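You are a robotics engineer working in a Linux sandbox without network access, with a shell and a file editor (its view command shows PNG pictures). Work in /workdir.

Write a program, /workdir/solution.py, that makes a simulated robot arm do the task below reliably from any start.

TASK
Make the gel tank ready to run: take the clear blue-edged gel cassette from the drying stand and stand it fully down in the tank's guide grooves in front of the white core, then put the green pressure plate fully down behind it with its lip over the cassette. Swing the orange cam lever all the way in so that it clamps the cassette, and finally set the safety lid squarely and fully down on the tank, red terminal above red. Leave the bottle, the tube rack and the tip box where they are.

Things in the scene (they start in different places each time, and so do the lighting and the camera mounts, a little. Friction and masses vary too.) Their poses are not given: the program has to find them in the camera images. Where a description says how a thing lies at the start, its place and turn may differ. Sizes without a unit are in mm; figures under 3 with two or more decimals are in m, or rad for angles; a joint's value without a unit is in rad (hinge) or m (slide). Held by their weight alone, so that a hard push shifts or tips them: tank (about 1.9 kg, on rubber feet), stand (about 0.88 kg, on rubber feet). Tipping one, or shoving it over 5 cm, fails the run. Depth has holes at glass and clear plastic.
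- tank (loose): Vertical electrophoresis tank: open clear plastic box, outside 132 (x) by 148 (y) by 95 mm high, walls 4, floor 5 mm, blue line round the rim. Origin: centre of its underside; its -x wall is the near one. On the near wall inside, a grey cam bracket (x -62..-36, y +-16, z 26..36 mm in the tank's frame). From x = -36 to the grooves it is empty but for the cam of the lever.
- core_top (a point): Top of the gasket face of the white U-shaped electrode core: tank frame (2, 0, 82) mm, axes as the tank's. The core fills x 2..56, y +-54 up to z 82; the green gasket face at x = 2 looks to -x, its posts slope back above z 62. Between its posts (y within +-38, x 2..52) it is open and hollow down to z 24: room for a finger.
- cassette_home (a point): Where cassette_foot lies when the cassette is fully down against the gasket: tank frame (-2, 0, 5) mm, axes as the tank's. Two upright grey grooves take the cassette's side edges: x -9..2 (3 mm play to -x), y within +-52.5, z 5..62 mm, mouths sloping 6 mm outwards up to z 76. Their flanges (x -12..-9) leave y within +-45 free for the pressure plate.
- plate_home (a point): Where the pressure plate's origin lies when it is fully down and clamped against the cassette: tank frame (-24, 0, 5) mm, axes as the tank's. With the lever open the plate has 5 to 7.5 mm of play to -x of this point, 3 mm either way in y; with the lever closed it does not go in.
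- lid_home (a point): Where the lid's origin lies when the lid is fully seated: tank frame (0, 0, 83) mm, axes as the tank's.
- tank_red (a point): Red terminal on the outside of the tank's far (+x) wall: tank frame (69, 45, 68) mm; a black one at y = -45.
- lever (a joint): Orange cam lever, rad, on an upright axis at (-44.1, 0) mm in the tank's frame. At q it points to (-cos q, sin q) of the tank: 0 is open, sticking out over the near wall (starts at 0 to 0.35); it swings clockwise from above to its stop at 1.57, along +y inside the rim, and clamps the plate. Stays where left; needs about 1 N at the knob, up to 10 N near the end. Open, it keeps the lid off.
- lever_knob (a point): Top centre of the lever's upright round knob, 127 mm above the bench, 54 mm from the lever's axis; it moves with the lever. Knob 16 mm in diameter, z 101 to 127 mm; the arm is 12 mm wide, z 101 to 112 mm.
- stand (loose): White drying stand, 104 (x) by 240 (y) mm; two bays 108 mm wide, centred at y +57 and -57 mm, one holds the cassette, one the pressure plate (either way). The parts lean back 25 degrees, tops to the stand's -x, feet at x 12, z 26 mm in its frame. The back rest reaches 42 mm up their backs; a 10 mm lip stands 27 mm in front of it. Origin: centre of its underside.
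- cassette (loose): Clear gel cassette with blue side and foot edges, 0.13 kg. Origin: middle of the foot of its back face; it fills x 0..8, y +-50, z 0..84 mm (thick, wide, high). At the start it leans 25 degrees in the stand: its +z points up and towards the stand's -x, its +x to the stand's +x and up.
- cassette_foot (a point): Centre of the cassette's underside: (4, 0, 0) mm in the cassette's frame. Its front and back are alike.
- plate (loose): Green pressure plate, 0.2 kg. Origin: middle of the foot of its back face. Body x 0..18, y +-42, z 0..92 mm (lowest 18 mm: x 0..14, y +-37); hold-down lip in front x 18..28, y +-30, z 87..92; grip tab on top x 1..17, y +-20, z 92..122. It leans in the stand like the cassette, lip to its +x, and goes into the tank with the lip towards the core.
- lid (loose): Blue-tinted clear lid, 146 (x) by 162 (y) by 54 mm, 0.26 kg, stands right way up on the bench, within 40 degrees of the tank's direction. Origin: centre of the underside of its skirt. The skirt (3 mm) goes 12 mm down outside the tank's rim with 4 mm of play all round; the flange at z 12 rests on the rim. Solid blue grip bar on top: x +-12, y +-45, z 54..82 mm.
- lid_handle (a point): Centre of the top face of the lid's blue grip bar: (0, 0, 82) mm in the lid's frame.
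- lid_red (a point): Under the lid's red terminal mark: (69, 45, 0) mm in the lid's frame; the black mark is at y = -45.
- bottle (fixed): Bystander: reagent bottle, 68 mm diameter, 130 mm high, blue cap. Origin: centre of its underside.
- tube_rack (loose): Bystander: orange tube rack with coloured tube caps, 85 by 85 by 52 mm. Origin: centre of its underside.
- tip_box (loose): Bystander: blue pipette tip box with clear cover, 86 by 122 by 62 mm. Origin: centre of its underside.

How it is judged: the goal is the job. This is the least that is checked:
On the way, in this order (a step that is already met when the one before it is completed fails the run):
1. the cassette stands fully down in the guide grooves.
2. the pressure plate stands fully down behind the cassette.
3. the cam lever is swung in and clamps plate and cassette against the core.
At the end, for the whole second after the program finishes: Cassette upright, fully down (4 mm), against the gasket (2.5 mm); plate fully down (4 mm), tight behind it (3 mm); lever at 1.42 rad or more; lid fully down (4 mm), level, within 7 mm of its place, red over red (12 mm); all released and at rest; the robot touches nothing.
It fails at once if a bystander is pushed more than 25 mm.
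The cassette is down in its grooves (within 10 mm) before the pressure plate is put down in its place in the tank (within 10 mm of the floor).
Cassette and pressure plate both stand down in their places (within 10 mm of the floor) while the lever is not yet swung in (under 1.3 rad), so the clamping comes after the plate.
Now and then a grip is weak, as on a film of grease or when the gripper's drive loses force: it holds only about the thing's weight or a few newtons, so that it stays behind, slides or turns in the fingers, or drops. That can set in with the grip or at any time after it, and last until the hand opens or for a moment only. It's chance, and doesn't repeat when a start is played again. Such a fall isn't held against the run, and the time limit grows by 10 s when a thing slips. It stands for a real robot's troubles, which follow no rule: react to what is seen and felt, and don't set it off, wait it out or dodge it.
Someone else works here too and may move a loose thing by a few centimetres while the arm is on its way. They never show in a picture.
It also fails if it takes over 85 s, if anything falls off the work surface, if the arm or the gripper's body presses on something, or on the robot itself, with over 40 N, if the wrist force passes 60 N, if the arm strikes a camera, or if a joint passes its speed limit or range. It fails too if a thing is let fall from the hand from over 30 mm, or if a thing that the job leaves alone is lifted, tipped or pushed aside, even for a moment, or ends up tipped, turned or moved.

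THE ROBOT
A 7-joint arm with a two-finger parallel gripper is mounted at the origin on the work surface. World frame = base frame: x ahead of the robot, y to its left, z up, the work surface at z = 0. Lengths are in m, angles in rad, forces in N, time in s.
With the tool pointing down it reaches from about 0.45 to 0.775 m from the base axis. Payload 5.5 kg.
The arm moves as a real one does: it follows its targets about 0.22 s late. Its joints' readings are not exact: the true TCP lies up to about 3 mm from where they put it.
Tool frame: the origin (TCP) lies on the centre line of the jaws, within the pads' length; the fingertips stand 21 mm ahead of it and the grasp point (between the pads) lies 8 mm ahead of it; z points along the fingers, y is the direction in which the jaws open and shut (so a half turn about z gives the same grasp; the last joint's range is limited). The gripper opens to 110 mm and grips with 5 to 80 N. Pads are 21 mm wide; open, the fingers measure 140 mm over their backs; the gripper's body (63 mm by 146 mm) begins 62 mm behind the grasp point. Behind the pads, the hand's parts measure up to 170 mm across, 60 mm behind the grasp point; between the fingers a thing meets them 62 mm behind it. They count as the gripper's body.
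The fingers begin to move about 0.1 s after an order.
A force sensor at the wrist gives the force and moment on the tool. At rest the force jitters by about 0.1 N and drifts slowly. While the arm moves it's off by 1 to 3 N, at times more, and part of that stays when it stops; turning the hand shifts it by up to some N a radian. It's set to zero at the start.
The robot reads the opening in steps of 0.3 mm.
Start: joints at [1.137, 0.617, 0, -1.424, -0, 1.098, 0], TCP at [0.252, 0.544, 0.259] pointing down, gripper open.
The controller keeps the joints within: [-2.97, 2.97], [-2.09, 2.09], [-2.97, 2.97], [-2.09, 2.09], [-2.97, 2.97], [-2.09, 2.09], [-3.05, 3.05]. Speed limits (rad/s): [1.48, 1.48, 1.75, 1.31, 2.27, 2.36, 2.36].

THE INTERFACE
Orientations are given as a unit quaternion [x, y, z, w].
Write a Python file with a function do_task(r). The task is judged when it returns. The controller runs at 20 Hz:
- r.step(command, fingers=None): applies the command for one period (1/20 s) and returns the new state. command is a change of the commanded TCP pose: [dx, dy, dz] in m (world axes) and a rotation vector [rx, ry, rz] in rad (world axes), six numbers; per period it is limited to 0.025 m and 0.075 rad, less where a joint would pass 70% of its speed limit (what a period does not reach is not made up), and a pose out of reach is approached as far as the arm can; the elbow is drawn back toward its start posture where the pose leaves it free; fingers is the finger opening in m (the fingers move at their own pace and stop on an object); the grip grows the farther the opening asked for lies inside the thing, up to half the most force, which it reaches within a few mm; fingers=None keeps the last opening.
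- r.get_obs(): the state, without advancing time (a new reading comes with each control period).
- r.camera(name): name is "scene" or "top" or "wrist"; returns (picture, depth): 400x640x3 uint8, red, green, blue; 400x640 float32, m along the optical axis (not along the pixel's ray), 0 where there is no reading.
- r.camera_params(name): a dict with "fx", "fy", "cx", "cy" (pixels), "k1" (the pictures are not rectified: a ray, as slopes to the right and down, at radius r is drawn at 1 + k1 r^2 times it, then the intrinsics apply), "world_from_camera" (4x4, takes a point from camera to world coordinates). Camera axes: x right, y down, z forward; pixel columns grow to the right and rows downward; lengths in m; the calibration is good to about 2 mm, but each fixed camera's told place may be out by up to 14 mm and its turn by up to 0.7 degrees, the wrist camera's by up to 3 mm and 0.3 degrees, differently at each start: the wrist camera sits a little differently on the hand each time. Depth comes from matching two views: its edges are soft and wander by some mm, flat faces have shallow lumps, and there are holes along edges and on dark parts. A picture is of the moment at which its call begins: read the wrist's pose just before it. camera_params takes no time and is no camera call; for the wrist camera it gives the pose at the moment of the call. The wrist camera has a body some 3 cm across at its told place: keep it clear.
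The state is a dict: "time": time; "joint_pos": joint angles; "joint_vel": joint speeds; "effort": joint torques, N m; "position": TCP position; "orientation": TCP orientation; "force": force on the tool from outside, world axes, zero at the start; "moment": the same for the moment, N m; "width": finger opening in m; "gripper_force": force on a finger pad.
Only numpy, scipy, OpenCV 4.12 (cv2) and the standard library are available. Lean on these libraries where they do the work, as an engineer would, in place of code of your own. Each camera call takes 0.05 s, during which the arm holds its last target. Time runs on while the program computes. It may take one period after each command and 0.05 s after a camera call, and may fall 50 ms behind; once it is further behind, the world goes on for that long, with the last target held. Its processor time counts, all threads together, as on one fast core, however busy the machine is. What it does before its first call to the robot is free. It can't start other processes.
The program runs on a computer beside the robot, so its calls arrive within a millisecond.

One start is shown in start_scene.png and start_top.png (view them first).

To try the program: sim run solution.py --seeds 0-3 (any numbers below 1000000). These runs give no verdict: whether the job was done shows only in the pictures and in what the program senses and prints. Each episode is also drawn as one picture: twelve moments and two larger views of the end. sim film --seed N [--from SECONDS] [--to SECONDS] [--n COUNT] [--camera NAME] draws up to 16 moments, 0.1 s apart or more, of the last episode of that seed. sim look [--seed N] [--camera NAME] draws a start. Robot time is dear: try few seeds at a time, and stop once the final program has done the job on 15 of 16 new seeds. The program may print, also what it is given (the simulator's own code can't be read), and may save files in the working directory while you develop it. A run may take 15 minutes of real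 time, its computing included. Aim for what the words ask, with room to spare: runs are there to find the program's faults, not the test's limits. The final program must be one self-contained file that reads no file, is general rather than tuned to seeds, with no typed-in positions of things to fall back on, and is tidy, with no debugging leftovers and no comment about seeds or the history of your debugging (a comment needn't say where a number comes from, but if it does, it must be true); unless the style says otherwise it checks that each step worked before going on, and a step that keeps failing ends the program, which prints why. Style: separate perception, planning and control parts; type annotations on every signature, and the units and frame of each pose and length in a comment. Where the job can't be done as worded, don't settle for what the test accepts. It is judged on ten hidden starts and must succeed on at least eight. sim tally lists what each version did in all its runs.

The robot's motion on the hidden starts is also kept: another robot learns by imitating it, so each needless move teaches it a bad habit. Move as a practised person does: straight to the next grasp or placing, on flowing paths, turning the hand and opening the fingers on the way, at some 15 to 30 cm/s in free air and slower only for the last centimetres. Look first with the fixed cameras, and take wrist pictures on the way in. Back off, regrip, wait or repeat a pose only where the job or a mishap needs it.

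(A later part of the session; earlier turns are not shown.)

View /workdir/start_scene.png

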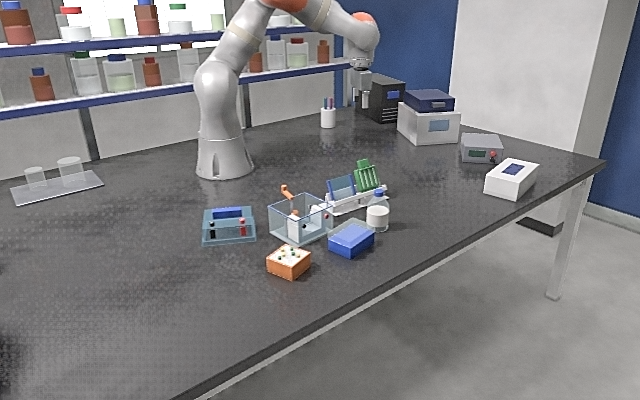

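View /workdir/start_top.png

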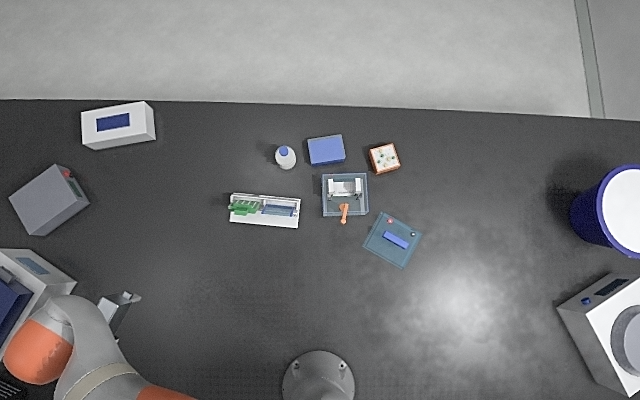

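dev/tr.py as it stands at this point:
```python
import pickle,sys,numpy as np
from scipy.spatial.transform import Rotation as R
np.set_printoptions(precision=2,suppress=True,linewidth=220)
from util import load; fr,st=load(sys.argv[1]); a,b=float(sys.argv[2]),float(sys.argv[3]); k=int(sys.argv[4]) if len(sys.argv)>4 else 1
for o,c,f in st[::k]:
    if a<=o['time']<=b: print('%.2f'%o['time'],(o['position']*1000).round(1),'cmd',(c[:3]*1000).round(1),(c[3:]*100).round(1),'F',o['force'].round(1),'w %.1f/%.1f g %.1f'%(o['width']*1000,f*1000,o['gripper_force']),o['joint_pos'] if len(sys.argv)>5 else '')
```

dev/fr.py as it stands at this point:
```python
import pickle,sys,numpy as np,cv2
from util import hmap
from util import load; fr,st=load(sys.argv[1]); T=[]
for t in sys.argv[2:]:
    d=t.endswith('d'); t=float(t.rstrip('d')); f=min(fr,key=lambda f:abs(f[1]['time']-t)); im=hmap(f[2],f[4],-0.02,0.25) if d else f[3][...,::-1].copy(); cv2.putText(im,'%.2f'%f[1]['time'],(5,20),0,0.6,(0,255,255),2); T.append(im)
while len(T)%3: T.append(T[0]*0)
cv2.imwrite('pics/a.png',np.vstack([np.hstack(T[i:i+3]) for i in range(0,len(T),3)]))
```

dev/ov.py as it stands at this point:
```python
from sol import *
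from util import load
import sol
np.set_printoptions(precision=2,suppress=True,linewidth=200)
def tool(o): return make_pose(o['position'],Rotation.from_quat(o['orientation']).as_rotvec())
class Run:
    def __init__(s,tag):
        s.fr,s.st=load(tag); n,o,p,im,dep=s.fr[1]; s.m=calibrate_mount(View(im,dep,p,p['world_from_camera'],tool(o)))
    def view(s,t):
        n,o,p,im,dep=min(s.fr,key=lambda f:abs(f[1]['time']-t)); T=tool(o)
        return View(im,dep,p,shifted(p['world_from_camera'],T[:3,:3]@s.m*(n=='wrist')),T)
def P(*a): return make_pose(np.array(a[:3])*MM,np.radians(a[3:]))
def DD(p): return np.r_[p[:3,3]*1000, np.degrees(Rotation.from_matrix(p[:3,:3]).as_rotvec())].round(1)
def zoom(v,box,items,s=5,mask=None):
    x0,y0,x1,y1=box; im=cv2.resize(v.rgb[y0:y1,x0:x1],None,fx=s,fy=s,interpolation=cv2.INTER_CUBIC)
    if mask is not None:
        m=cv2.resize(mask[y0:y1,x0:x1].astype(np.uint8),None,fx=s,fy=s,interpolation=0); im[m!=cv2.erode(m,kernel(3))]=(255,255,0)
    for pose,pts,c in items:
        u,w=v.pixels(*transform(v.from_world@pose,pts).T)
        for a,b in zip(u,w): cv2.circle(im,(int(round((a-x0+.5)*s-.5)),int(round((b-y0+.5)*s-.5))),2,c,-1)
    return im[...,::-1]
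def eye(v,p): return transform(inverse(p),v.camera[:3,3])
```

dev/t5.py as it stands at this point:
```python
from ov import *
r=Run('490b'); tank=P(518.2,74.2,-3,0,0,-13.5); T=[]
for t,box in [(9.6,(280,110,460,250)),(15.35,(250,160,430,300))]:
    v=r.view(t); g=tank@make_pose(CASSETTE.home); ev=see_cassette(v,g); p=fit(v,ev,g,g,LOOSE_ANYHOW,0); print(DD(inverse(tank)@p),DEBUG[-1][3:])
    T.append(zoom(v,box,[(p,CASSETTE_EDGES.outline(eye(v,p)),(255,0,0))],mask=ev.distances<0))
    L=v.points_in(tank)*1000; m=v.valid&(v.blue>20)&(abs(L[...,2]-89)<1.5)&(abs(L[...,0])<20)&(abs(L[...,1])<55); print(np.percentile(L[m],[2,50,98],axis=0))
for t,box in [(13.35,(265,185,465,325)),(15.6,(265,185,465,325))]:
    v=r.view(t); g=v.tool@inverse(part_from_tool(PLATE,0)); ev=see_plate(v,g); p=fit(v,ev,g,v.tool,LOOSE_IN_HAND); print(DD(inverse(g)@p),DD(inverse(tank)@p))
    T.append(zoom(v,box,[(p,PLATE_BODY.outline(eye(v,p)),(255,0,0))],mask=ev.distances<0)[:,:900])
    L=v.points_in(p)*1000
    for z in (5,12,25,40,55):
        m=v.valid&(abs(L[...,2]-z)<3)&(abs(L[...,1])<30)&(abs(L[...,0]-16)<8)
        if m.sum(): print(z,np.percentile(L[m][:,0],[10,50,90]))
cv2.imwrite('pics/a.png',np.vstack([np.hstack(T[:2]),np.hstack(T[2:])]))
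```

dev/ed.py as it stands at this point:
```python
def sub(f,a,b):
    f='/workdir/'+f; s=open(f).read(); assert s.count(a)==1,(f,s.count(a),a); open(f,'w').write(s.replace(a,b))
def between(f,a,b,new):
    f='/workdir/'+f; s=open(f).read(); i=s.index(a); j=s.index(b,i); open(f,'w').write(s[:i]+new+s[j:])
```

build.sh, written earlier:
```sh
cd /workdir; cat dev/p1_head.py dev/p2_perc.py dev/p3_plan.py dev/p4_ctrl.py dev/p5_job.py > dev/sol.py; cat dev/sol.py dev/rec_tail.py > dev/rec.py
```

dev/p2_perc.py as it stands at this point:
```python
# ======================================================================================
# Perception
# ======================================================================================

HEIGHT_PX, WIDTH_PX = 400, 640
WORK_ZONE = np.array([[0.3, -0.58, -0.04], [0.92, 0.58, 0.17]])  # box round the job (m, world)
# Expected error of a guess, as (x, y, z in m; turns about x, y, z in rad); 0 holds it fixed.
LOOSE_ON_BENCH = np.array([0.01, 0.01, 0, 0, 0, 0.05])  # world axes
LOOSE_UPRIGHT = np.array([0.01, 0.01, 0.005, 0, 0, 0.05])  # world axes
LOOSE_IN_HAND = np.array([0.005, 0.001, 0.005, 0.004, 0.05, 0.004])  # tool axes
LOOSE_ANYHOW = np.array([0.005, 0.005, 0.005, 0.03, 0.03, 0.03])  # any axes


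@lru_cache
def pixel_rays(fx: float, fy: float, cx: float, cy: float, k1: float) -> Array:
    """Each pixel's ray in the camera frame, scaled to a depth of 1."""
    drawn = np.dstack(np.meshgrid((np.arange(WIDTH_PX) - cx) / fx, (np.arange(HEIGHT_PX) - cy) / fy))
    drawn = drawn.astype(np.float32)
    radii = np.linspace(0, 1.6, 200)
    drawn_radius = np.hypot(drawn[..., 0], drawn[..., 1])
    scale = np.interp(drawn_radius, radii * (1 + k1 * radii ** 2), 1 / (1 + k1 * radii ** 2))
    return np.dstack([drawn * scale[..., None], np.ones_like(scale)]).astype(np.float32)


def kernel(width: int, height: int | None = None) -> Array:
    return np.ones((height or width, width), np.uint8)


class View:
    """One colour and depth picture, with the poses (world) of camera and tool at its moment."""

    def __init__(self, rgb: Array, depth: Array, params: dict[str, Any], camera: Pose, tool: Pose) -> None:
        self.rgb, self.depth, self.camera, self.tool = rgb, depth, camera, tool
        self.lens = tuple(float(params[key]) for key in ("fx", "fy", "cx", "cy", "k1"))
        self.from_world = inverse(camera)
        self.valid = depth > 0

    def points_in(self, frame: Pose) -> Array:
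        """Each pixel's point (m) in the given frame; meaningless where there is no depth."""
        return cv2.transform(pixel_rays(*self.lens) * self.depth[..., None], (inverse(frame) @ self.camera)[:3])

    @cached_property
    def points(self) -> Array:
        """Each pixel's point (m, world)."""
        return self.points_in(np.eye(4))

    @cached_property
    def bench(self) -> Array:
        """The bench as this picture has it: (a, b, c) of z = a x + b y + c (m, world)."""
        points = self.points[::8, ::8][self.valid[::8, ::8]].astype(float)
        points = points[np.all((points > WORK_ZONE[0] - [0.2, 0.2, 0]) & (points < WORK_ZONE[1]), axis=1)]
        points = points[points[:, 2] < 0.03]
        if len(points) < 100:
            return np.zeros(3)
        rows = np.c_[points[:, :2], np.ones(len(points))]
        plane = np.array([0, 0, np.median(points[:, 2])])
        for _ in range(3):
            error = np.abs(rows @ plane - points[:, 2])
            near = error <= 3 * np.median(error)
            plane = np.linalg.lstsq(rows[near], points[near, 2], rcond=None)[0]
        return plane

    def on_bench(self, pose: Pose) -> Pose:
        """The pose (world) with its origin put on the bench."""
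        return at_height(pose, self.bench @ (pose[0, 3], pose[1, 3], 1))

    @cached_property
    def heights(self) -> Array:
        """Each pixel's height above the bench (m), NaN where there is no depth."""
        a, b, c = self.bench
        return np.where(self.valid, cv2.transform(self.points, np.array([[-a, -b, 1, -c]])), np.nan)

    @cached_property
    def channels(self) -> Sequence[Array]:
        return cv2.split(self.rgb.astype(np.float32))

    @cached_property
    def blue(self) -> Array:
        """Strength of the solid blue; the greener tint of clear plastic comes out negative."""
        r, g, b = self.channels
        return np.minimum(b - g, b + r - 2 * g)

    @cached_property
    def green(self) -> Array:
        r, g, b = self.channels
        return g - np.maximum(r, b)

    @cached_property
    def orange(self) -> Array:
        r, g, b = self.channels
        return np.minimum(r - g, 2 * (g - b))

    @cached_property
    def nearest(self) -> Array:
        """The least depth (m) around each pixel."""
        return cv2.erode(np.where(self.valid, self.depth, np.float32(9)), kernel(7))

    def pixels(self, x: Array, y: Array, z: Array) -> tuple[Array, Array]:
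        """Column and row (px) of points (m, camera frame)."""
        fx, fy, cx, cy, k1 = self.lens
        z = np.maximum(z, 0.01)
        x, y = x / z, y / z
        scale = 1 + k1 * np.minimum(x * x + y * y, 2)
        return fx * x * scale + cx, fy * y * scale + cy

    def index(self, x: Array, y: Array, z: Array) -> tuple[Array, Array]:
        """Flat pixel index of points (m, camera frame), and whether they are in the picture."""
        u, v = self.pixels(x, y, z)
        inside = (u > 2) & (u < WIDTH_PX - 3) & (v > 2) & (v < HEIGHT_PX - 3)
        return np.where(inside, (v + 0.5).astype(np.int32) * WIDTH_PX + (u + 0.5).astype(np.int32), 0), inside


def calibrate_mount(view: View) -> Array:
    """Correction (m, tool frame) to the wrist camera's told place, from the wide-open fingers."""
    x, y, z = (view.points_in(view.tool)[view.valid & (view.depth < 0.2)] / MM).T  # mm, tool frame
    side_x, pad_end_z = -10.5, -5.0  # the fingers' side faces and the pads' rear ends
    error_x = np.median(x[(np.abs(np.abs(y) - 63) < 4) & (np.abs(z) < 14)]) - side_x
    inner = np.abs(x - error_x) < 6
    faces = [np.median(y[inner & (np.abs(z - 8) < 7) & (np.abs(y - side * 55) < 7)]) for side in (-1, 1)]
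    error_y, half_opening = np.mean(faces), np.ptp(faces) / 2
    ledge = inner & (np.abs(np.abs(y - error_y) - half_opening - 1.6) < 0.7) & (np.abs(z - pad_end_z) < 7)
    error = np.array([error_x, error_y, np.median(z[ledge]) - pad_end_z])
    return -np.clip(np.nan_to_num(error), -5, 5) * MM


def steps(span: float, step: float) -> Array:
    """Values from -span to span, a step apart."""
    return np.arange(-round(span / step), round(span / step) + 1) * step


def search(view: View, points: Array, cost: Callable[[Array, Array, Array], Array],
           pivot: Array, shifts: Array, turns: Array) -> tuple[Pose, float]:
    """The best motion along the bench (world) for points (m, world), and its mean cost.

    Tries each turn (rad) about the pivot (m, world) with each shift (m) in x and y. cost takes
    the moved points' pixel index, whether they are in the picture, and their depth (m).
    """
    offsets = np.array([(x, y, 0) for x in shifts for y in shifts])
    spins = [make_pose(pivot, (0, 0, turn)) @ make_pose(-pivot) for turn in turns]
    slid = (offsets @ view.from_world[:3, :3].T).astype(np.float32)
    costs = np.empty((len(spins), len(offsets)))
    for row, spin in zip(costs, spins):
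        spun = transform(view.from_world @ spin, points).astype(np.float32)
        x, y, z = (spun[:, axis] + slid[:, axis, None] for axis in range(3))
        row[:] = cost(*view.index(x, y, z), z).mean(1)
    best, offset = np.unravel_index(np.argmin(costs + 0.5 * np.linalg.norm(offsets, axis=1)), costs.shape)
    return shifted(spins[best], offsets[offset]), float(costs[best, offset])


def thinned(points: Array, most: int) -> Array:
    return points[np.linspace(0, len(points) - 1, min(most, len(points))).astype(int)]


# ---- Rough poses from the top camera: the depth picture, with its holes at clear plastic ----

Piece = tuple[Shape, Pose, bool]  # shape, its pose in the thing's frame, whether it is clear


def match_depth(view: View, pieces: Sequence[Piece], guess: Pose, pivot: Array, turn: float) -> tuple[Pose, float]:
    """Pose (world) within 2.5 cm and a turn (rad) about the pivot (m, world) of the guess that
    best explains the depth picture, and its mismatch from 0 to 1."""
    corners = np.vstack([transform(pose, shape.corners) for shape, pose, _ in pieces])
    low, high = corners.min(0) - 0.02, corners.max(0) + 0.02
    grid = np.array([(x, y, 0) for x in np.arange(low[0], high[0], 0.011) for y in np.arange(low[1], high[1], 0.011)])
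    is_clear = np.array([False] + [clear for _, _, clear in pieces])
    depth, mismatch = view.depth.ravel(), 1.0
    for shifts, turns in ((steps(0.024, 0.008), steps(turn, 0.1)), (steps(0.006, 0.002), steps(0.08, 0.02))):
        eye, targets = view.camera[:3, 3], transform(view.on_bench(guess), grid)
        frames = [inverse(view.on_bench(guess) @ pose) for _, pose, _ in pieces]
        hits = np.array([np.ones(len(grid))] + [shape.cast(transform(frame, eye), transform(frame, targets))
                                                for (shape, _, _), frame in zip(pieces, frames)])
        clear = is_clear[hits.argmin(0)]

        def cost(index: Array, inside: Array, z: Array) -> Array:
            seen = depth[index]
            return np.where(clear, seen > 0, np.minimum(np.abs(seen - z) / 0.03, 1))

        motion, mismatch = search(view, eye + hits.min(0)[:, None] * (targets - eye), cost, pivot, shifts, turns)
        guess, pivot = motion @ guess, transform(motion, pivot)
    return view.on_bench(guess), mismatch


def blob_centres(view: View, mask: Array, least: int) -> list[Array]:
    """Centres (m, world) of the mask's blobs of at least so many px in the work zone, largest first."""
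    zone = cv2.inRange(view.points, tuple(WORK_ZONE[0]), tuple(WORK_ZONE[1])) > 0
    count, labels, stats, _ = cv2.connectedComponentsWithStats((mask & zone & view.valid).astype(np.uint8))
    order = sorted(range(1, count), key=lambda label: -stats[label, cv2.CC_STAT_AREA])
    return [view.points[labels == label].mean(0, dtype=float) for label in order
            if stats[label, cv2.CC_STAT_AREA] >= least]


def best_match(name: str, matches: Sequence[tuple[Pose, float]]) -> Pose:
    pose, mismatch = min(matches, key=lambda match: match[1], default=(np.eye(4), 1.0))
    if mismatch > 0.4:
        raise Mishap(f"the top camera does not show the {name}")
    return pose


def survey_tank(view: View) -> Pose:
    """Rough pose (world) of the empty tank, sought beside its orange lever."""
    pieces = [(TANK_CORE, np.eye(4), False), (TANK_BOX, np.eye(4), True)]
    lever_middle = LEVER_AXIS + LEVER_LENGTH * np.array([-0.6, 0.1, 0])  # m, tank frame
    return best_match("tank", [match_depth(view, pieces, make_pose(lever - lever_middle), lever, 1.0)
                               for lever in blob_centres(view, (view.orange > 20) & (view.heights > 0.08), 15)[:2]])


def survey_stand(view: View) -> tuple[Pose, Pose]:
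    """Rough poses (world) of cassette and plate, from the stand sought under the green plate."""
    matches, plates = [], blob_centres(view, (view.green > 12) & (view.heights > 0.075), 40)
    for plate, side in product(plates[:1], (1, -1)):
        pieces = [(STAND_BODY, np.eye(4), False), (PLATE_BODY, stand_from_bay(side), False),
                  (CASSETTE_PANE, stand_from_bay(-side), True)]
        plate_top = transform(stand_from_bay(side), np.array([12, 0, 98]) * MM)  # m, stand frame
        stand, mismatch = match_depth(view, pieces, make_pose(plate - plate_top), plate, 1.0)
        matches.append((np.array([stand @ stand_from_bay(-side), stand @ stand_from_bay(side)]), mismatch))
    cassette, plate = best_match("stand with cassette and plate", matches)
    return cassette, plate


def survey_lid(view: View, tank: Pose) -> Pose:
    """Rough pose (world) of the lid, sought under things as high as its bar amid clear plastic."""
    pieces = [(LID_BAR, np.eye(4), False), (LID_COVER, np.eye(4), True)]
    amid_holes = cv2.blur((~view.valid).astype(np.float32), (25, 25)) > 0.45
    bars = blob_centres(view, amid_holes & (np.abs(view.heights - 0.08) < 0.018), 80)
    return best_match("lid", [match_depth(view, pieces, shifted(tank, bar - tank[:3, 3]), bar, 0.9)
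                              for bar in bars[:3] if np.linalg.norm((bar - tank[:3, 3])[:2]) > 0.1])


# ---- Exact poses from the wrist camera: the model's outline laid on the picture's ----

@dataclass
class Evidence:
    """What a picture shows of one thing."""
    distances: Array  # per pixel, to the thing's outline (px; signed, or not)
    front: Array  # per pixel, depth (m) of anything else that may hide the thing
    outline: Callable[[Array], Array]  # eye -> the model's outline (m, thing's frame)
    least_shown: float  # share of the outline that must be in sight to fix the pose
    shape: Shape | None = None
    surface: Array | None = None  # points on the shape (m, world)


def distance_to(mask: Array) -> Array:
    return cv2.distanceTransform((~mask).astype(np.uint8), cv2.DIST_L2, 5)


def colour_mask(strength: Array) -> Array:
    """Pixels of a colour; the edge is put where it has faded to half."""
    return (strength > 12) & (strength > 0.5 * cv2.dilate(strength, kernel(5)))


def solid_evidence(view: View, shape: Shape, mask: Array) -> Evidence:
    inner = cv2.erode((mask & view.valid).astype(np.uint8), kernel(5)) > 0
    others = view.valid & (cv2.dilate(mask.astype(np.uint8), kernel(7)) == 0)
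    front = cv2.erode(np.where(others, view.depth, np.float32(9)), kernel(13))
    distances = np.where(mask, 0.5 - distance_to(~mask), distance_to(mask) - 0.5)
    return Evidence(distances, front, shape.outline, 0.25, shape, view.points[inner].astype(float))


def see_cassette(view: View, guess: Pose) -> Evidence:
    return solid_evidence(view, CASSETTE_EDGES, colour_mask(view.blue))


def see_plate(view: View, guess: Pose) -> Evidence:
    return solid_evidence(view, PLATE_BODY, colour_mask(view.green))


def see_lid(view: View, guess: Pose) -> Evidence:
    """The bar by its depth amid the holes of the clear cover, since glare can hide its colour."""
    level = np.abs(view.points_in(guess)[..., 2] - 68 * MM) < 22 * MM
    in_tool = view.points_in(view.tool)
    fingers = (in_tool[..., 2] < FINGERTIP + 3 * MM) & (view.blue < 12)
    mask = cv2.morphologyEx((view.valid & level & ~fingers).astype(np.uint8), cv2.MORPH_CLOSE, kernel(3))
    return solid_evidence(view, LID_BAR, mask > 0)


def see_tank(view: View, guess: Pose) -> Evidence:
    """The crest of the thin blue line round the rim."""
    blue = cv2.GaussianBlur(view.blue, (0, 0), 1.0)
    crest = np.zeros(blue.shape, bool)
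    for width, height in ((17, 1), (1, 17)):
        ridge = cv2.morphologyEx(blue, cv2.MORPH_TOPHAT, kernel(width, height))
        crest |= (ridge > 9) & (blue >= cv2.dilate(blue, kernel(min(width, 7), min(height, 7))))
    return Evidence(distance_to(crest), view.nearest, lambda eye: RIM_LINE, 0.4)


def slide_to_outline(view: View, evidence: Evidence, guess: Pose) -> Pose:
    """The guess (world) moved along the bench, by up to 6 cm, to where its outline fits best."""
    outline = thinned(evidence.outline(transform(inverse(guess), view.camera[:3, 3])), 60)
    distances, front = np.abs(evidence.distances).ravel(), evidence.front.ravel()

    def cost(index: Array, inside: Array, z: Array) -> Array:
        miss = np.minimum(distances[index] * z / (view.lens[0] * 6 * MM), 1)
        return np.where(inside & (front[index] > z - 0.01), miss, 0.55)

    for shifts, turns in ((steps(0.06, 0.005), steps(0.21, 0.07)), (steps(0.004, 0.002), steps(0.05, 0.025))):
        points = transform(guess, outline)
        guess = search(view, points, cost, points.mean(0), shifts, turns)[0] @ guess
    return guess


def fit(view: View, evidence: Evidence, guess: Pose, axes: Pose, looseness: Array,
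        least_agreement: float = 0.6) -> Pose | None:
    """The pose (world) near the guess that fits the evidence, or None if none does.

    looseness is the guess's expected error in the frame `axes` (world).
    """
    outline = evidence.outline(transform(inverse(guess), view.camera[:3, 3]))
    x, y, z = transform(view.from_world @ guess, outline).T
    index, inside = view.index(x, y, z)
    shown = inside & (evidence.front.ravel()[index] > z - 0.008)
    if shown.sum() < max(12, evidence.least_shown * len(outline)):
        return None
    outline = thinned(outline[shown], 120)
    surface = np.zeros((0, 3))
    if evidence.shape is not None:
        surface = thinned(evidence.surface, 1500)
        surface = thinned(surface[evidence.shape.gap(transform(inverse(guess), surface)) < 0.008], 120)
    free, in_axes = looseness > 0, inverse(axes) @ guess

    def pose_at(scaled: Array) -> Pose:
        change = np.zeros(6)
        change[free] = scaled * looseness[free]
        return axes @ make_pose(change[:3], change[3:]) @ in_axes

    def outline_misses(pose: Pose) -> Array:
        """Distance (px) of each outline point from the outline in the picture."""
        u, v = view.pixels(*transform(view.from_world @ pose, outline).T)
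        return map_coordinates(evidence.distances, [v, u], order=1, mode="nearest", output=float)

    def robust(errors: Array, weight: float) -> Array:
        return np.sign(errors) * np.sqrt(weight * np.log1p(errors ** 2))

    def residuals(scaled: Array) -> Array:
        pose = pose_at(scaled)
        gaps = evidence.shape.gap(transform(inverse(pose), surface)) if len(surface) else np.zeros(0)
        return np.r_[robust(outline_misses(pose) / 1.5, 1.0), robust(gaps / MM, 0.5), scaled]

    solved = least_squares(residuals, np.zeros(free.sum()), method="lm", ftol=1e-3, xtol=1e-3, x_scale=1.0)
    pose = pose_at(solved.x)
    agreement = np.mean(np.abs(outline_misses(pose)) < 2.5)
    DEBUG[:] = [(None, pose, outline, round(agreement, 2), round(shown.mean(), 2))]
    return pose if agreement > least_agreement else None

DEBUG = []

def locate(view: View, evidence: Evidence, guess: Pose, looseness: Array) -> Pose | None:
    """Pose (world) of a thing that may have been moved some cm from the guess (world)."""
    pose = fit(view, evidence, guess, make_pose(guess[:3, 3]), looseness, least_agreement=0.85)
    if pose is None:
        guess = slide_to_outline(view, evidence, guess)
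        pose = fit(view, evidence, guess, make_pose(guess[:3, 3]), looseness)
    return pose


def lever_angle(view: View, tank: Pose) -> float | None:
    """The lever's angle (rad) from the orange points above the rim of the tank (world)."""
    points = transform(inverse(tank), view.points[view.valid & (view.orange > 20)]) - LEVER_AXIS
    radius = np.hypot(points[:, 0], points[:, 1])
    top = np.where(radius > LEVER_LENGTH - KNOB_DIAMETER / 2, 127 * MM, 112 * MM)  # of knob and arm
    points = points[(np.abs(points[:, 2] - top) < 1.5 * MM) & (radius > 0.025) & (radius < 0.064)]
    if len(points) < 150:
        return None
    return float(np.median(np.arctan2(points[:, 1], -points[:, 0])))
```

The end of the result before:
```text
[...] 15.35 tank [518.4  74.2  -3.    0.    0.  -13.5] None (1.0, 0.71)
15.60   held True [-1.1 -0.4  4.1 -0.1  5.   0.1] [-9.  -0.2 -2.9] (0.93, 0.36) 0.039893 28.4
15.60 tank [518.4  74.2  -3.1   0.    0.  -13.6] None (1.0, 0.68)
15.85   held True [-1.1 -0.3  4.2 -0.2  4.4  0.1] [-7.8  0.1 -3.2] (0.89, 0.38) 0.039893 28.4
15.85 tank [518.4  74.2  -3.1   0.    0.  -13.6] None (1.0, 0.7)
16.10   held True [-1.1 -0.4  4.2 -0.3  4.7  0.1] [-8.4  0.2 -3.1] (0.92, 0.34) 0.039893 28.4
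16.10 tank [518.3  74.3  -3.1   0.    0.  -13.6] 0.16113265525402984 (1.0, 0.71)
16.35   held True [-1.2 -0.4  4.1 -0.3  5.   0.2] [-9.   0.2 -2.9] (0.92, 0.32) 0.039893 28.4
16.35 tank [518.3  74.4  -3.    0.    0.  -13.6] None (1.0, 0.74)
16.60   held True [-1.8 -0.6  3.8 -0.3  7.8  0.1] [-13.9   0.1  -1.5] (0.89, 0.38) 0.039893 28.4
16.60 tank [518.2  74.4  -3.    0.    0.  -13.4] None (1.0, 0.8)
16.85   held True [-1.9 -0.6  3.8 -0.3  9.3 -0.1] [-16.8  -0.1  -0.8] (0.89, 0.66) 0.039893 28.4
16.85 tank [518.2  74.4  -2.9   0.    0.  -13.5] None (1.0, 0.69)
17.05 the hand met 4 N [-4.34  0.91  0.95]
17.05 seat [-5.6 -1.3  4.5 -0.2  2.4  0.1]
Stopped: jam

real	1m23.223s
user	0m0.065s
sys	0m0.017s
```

```bash
cd /workdir; python3 dev/tr.py 490b 13.3 14.3;  python3 dev/tr.py 490b 15.9 17.3; python3 dev/fr.py 490b 13.55 13.8 14.05 14.3 15.55 16.05 16.3 16.55 16.8
```

View /workdir/pics/a.png

```text
13.30 [ 530.7 -313.4  165.3] cmd [ 0.   0.  15.8] [-0.3  5.9 -0. ] F [ 0.6 -0.9 -3.6] w 39.9/39.2 g 28.9 
13.40 [ 531.5 -313.1  181.9] cmd [ 0.   0.  16.6] [-0.4  7.4 -0. ] F [ 1.2 -0.7 -1. ] w 39.9/39.2 g 28.8 
13.45 [ 531.8 -312.9  189.8] cmd [ 0.  0. 11.] [-0.3  5.  -0. ] F [-0.1 -0.1 -1.6] w 39.9/39.2 g 28.9 
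13.50 [ 532.  -312.6  198. ] cmd [-0.1  0.3 10.9] [-0.3  4.9 -0. ] F [-0.2 -0.4 -3. ] w 39.9/39.2 g 28.9 
13.55 [ 532.4 -312.3  206.7] cmd [-0.6  4.2 13.8] [-0.3  5.9 -0.3] F [ 0.1 -0.5 -2.7] w 39.9/39.2 g 28.8 
13.65 [ 532.9 -310.8  225.4] cmd [-1.1  9.4  9.9] [-0.2  4.2 -0.7] F [ 1.4 -1.  -0.9] w 39.9/39.2 g 28.8 
13.70 [ 532.6 -309.4  233.9] cmd [-1.3  9.   5.7] [-0.3  2.4 -0.9] F [ 1.3 -2.6 -1.3] w 39.9/39.2 g 19.5 
13.75 [ 532.  -306.3  242. ] cmd [-1.2 11.5  3.2] [-0.2  1.3 -1. ] F [-0.1 -1.5 -2.7] w 39.9/39.2 g 25.5 
13.80 [ 531.2 -301.4  249.6] cmd [-1.8 20.6  1.2] [-0.1  0.4 -1.5] F [ 0.9 -4.  -0.2] w 39.9/39.2 g 28.4 
13.90 [ 529.2 -285.2  261.2] cmd [-1.5 17.8  0.4] [-0.2 -1.1 -1.3] F [ 1.1 -0.8 -0.5] w 39.9/39.2 g 28.4 
13.95 [ 528.1 -276.1  265.1] cmd [-0.8  9.3  0.2] [-0.4 -1.7 -0.7] F [ 0.6 -2.1 -0.7] w 39.9/39.2 g 28.4 
14.00 [ 527.1 -266.1  268. ] cmd [-0.8  8.5 -0.1] [-0.4 -2.  -0.6] F [ 1.4 -0.5 -0.5] w 39.9/39.2 g 28.4 
14.05 [ 526.1 -255.9  270. ] cmd [-1.2 12.8 -0.2] [-0.6 -3.1 -0.9] F [ 1.1 -0.2 -1.4] w 39.9/39.2 g 28.4 
14.15 [ 524.1 -236.1  272.3] cmd [-1.3 13.3  0.1] [-0.5 -2.8 -0.9] F [ 0.8  1.6 -1.8] w 39.9/39.2 g 28.4 
14.20 [ 523.2 -227.4  272.9] cmd [-1.  11.1  0.4] [-0.1 -0.8 -0.8] F [ 1. -1. -2.] w 39.9/39.2 g 28.4 
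14.25 [ 522.3 -218.4  273.3] cmd [-1.2 13.2  0.6] [ 0.1  0.1 -0.9] F [ 1.  -1.6 -2.3] w 39.9/39.2 g 28.4 
14.30 [ 521.3 -208.6  273.7] cmd [-1.8 20.9  1.2] [ 0.4  0.8 -1.5] F [ 0.7 -1.6 -2.1] w 39.9/39.2 g 28.4 
15.90 [498.1  78.5 215.3] cmd [ 0.  -0.  -6.7] [-0.  -0.1 -0. ] F [ 1.1 -0.9 -3. ] w 39.9/39.2 g 28.4 
15.95 [498.2  78.6 211. ] cmd [ 0.  -0.  -4.5] [ 0. -0. -0.] F [ 1.  -0.7 -2. ] w 39.9/39.2 g 28.4 
16.00 [498.2  78.7 206.5] cmd [ 0.  -0.  -4.5] [ 0. -0. -0.] F [ 0.9 -0.9 -1.7] w 39.9/39.2 g 28.4 
16.05 [498.2  78.8 201.9] cmd [ 0.  -0.  -6.7] [-0. -0. -0.] F [ 0.8 -1.3 -2.1] w 39.9/39.2 g 28.4 
16.15 [498.3  78.8 192.7] cmd [ 0.  -0.  -6.7] [-0. -0. -0.] F [ 1.1 -1.  -3. ] w 39.9/39.2 g 28.4 
16.20 [498.3  78.8 188.4] cmd [ 0.  -0.  -4.5] [-0. -0. -0.] F [ 0.8 -1.3 -2.3] w 39.9/39.2 g 28.4 
16.25 [498.3  78.8 184. ] cmd [ 0.  -0.  -4.5] [-0. -0. -0.] F [ 1.1 -1.4 -2.1] w 39.9/39.2 g 28.4 
16.30 [498.3  78.8 179.5] cmd [ 0.  -0.  -6.7] [-0.  -0.1 -0. ] F [ 1.1 -1.5 -2.4] w 39.9/39.2 g 28.4 
16.40 [498.4  78.8 170.2] cmd [-0.   0.  -6.7] [-0.1 -0.1 -0. ] F [ 0.2 -1.4 -2.6] w 39.9/39.2 g 28.4 
16.45 [498.4  78.8 165.9] cmd [-0.   0.  -4.5] [-0.1 -0.1 -0. ] F [ 0.5 -1.3 -2. ] w 39.9/39.2 g 28.4 
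16.50 [498.4  78.8 161.5] cmd [-0.   0.  -4.5] [-0.1 -0.1 -0. ] F [ 1.  -0.8 -2.1] w 39.9/39.2 g 28.4 
16.55 [498.4  78.8 157. ] cmd [-0.   0.  -5.9] [-0.1 -0.2 -0. ] F [ 0.6 -0.7 -2. ] w 39.9/39.2 g 28.4 
16.65 [498.4  78.8 147.9] cmd [-0.1  0.1 -4.6] [-0.2 -0.5  0. ] F [ 0.8 -1.  -2.7] w 39.9/39.2 g 28.4 
16.70 [498.3  78.9 144. ] cmd [-0.1  0.1 -2.4] [-0.1 -0.5  0. ] F [ 0.7 -0.7 -2.4] w 39.9/39.2 g 28.4 
16.75 [498.3  78.9 140.3] cmd [-0.1  0.1 -1.9] [-0.2 -0.6  0. ] F [ 0.7 -0.8 -2.5] w 39.9/39.2 g 28.4 
16.80 [498.2  78.9 136.9] cmd [-0.2  0.1 -1.8] [-0.3 -1.1  0. ] F [ 1.3 -0.9 -2.3] w 39.9/39.2 g 28.4 
16.90 [498.1  79.  131.3] cmd [-0.1  0.1 -1.3] [-0.3 -1.1  0. ] F [ 0.7 -0.7 -2.6] w 39.9/39.2 g 28.4 
16.95 [497.9  79.  129.3] cmd [ 0.   0.1 -0.6] [-0.1 -0.5  0. ] F [-0.8 -0.9 -1.9] w 39.9/39.2 g 28.4 
17.00 [497.7  79.1 127.6] cmd [ 0.   0.1 -0.4] [-0.1 -0.4  0. ] F [-2.8 -0.2 -1.3] w 39.9/39.2 g 28.4 
17.05 [497.4  79.2 126.2] cmd [-0.8 -0.7  4.3] [ 0.2  2.1 -0.3] F [-3.7  0.  -1.3] w 39.9/39.2 g 28.4
```

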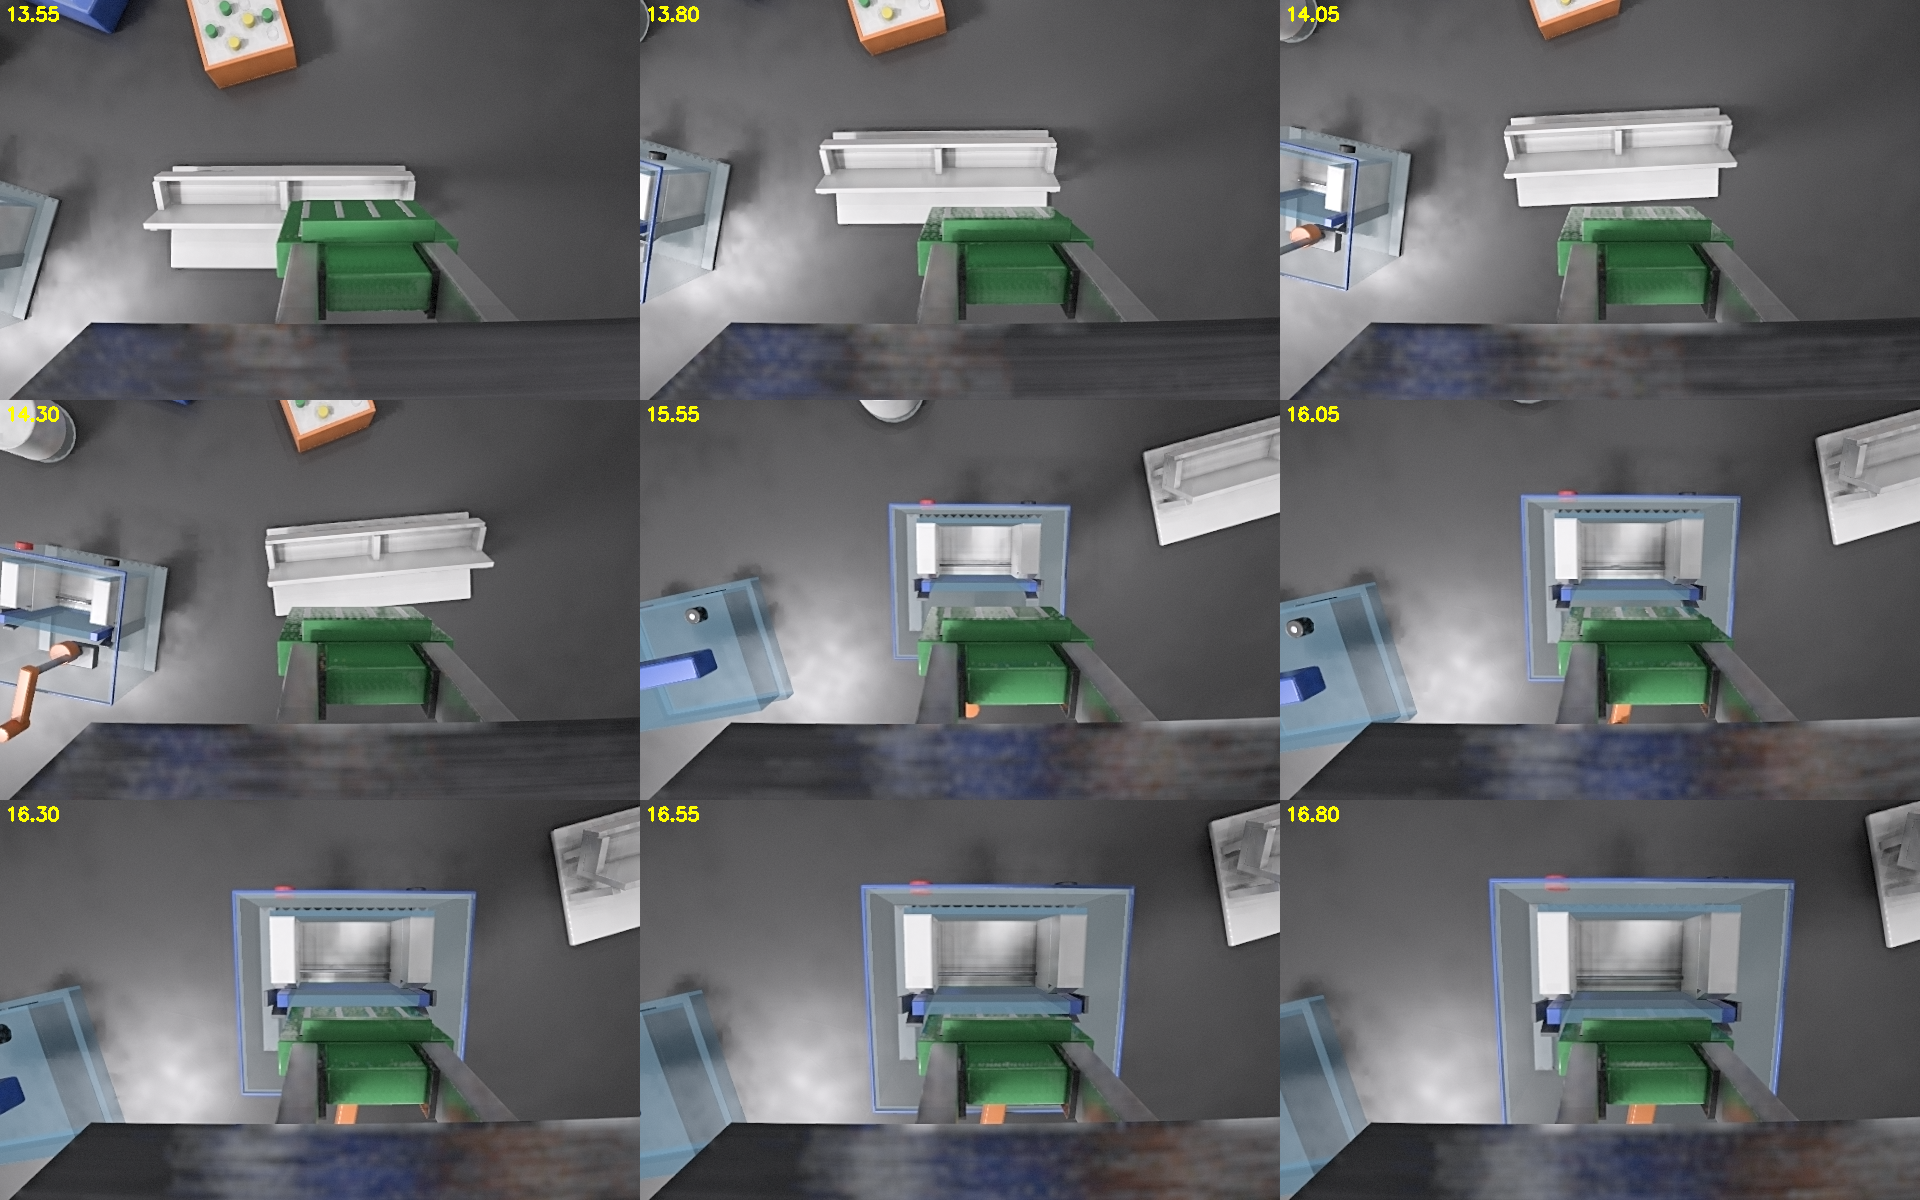

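```bash
cd /workdir; cat > dev/t5.py <<'E'
from ov import *
r=Run('490b'); T=[]
g0=inverse(part_from_tool(PLATE,0))@P(-8,0,-3,0,4.5,0)
for t in [14.05,14.8,15.55,16.05]:
    v=r.view(t); box=(265,190,465,270)
    g=v.tool@g0
    ev=see_plate(v,g); p=fit(v,ev,g,v.tool,LOOSE_IN_HAND)
    a=zoom(v,box,[(p,PLATE_BODY.outline(eye(v,p)),(255,0,0))],s=3,mask=ev.distances<0)
    f=lambda x:cv2.resize(cv2.applyColorMap(np.clip(x,0,255).astype(np.uint8),cv2.COLORMAP_TURBO)[box[1]:box[3],box[0]:box[2]],None,fx=3,fy=3,interpolation=0)
    gap=PLATE_BODY.gap(v.points_in(p).reshape(-1,3)).reshape(400,640)
    T.append(np.hstack([a,f((v.green+10)*6),f(np.where(v.valid,128+gap*1000*40,0))]))
cv2.imwrite('pics/a.png',np.vstack(T))
E
python3 dev/t5.py
```

View /workdir/pics/a.png

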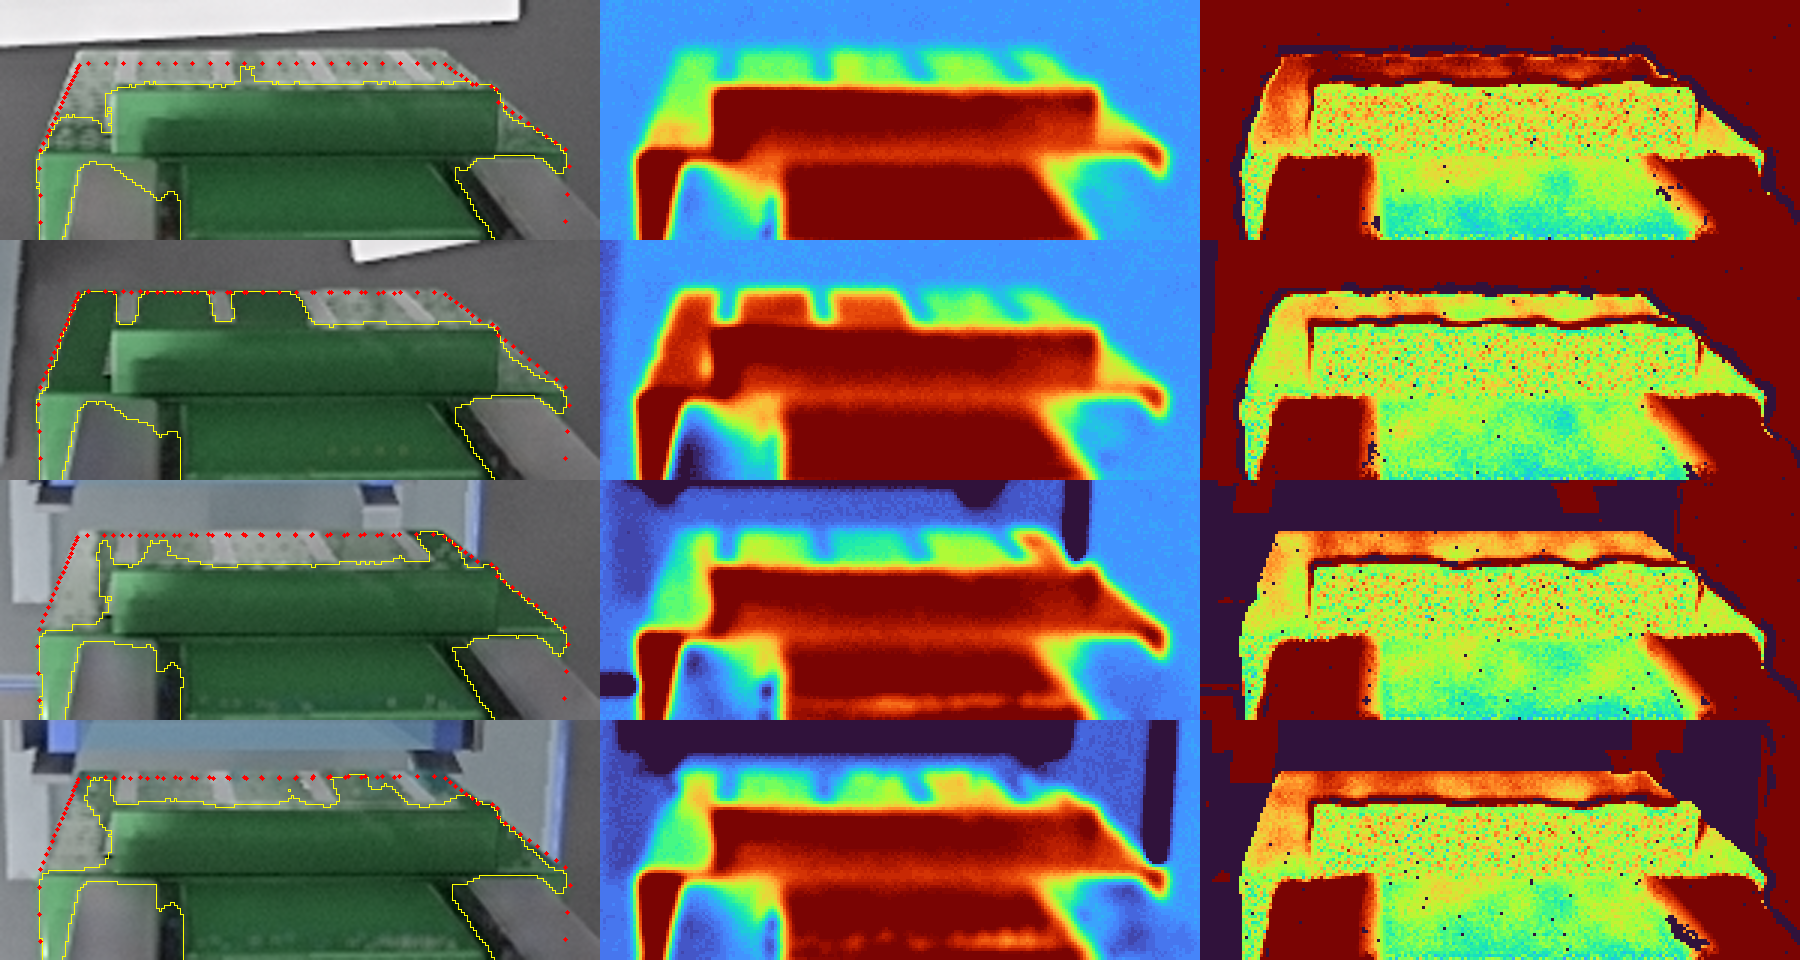

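```bash
cd /workdir/dev; python3 - <<'E'
from ed import *
P='dev/p2_perc.py'
sub(P,"        return cv2.split(self.rgb.astype(np.float32))",'''        """Red, green and blue, balanced on the grey that fills most of a picture."""
        sample = self.rgb[::8, ::8].reshape(-1, 3) + 1.0
        cast = np.median(sample / sample.mean(1, keepdims=True), axis=0)
        return [channel * np.float32(1 / share) for channel, share in zip(cv2.split(self.rgb), cast)]''')
sub(P,'''def colour_mask(strength: Array) -> Array:
    """Pixels of a colour; the edge is put where it has faded to half."""
    return (strength > 12)''','''def colour_mask(strength: Array, least: float) -> Array:
    """Pixels of a colour; the edge is put where it has faded to half."""
    return (strength > least)''')
sub(P,"colour_mask(view.blue)","colour_mask(view.blue, 10)")
sub(P,"    return solid_evidence(view, PLATE_BODY, colour_mask(view.green))",'''    """The green, and by its depth the ribbed front face, which reflections can turn grey."""
    face = cv2.inRange(view.points_in(guess), (10 * MM, -41 * MM, 19 * MM), (22 * MM, 41 * MM, 87 * MM)) > 0
    mask = colour_mask(view.green, 6) | (face & view.valid)
    return solid_evidence(view, PLATE_BODY, cv2.morphologyEx(mask.astype(np.uint8), cv2.MORPH_CLOSE, kernel(5)) > 0)''')
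sub(P,'''        surface = thinned(evidence.surface, 1500)
        surface = thinned(surface[evidence.shape.gap(transform(inverse(guess), surface)) < 0.008], 120)''','''        surface = thinned(evidence.surface, 2500)
        surface = surface[np.unique(np.round(surface / (3 * MM)) @ (1, 1e3, 1e6), return_index=True)[1]]
        surface = thinned(surface[evidence.shape.gap(transform(inverse(guess), surface)) < 0.008], 150)''')
E
sh build.sh; cd ..; cat > dev/t6.py <<'E'
from ov import *
import time
r=Run('490b')
for part,h,a,b in [(CASSETTE,np.pi/2,5.0,9.0),(PLATE,0,12.7,17)]:
  nom=inverse(part_from_tool(part,h)); held=nom
  for f in r.fr:
    t=f[1]['time']
    if a<t<b:
        v=r.view(t); t0=time.process_time(); g=v.tool@held; p=fit(v,part.see(v,g),g,v.tool@make_pose((0,0,GRASP_POINT)),LOOSE_IN_HAND)
        if p is not None: held=inverse(v.tool)@p
        print('%.2f'%t,DD(inverse(nom)@held),DEBUG[-1][3:],round(g[2,3],3),round(time.process_time()-t0,3))
E
python3 dev/t6.py
```

```text
5.05 [-0.2 -0.2  0.2  0.6  0.2 -0.1] (np.float64(0.97), np.float64(0.28)) 0.023 0.045
5.30 [-0.4 -0.2  0.3  0.6  0.3 -0.2] (np.float64(0.97), np.float64(0.29)) 0.029 0.027
5.55 [-0.2 -0.5  1.1  0.4  0.3 -0.2] (np.float64(0.87), np.float64(0.41)) 0.056 0.033
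5.80 [-0.  -0.6  0.4  0.3  0.3 -0.2] (np.float64(0.85), np.float64(0.43)) 0.092 0.031
6.05 [-0.2 -0.7  0.8  0.1  0.3 -0.3] (np.float64(0.91), np.float64(0.43)) 0.129 0.031
6.30 [-0.6 -0.2  0.9  0.5  0.4 -0.2] (np.float64(0.98), np.float64(0.48)) 0.152 0.036
6.55 [-0.9 -0.   1.6  0.6  0.5 -0.2] (np.float64(1.0), np.float64(0.49)) 0.157 0.029
6.80 [-1.  -0.7  1.1  0.2  0.5 -0.4] (np.float64(0.9), np.float64(0.55)) 0.159 0.03
7.05 [-0.9 -0.5  1.7  0.3  0.4 -0.3] (np.float64(0.98), np.float64(0.5)) 0.151 0.04
7.30 [-0.8 -0.6  1.6  0.2  0.3 -0.3] (np.float64(0.97), np.float64(0.5)) 0.125 0.031
7.55 [-0.6 -0.8  2.3  0.   0.1 -0.3] (np.float64(0.87), np.float64(0.47)) 0.097 0.029
7.80 [-0.7 -0.4  1.1  0.4  0.1 -0.3] (np.float64(0.98), np.float64(0.48)) 0.075 0.035
8.05 [-0.5 -0.3 -0.1  0.5  0.1 -0.3] (np.float64(0.98), np.float64(0.45)) 0.051 0.033
8.30 [-0.6 -0.3  0.8  0.4  0.2 -0.2] (np.float64(0.91), np.float64(0.45)) 0.028 0.029
8.55 [-0.4 -0.7  0.5  0.2  0.1 -0.3] (np.float64(0.75), np.float64(0.41)) 0.012 0.029
8.80 [-0.1 -1.1  1.7 -0.2 -0.1 -0.3] (np.float64(0.77), np.float64(0.38)) 0.004 0.035
12.80 [1.  0.5 0.4 0.2 0.1 0. ] (np.float64(1.0), np.float64(0.85)) 0.022 0.039
13.05 [0.7 0.7 0.1 0.3 0.1 0.1] (np.float64(1.0), np.float64(0.85)) 0.028 0.034
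13.30 [0.5 0.6 0.4 0.3 0.3 0. ] (np.float64(1.0), np.float64(0.85)) 0.056 0.033
13.55 [0.8 0.5 0.4 0.2 0.2 0. ] (np.float64(1.0), np.float64(0.86)) 0.093 0.034
13.80 [-6.7  0.3 -3.6  0.3  3.9 -0. ] (np.float64(1.0), np.float64(0.84)) 0.133 0.048
14.05 [-6.7  0.4 -3.4  0.3  3.9 -0.1] (np.float64(1.0), np.float64(0.83)) 0.149 0.037
14.30 [-7.   0.5 -3.6  0.3  4.  -0.1] (np.float64(1.0), np.float64(0.84)) 0.153 0.032
14.55 [-7.   0.5 -3.7  0.4  4.  -0.2] (np.float64(1.0), np.float64(0.83)) 0.155 0.029
14.80 [-6.5  0.3 -3.6  0.3  3.8 -0.3] (np.float64(1.0), np.float64(0.83)) 0.157 0.033
15.05 [-6.8 -0.1 -3.4  0.2  3.9 -0.2] (np.float64(1.0), np.float64(0.83)) 0.158 0.037
15.30 [-6.8 -0.1 -3.6  0.2  3.9 -0.3] (np.float64(1.0), np.float64(0.83)) 0.153 0.034
15.55 [-6.8 -0.2 -3.6  0.1  3.9 -0.3] (np.float64(0.99), np.float64(0.83)) 0.129 0.03
15.80 [-6.7 -0.2 -3.3  0.1  3.9 -0.4] (np.float64(0.99), np.float64(0.83)) 0.104 0.034
16.05 [-6.9 -0.4 -3.8  0.   3.9 -0.4] (np.float64(0.99), np.float64(0.83)) 0.081 0.039
16.30 [-6.8 -0.4 -3.3 -0.   3.8 -0.4] (np.float64(0.97), np.float64(0.81)) 0.058 0.039
16.55 [-12.1  -0.6  -2.2  -0.    6.9  -0.3] (np.float64(0.97), np.float64(0.78)) 0.036 0.038
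16.80 [-16.1  -0.4   0.2   0.    9.2  -0.1] (np.float64(0.86), np.float64(0.76)) 0.017 0.046
```

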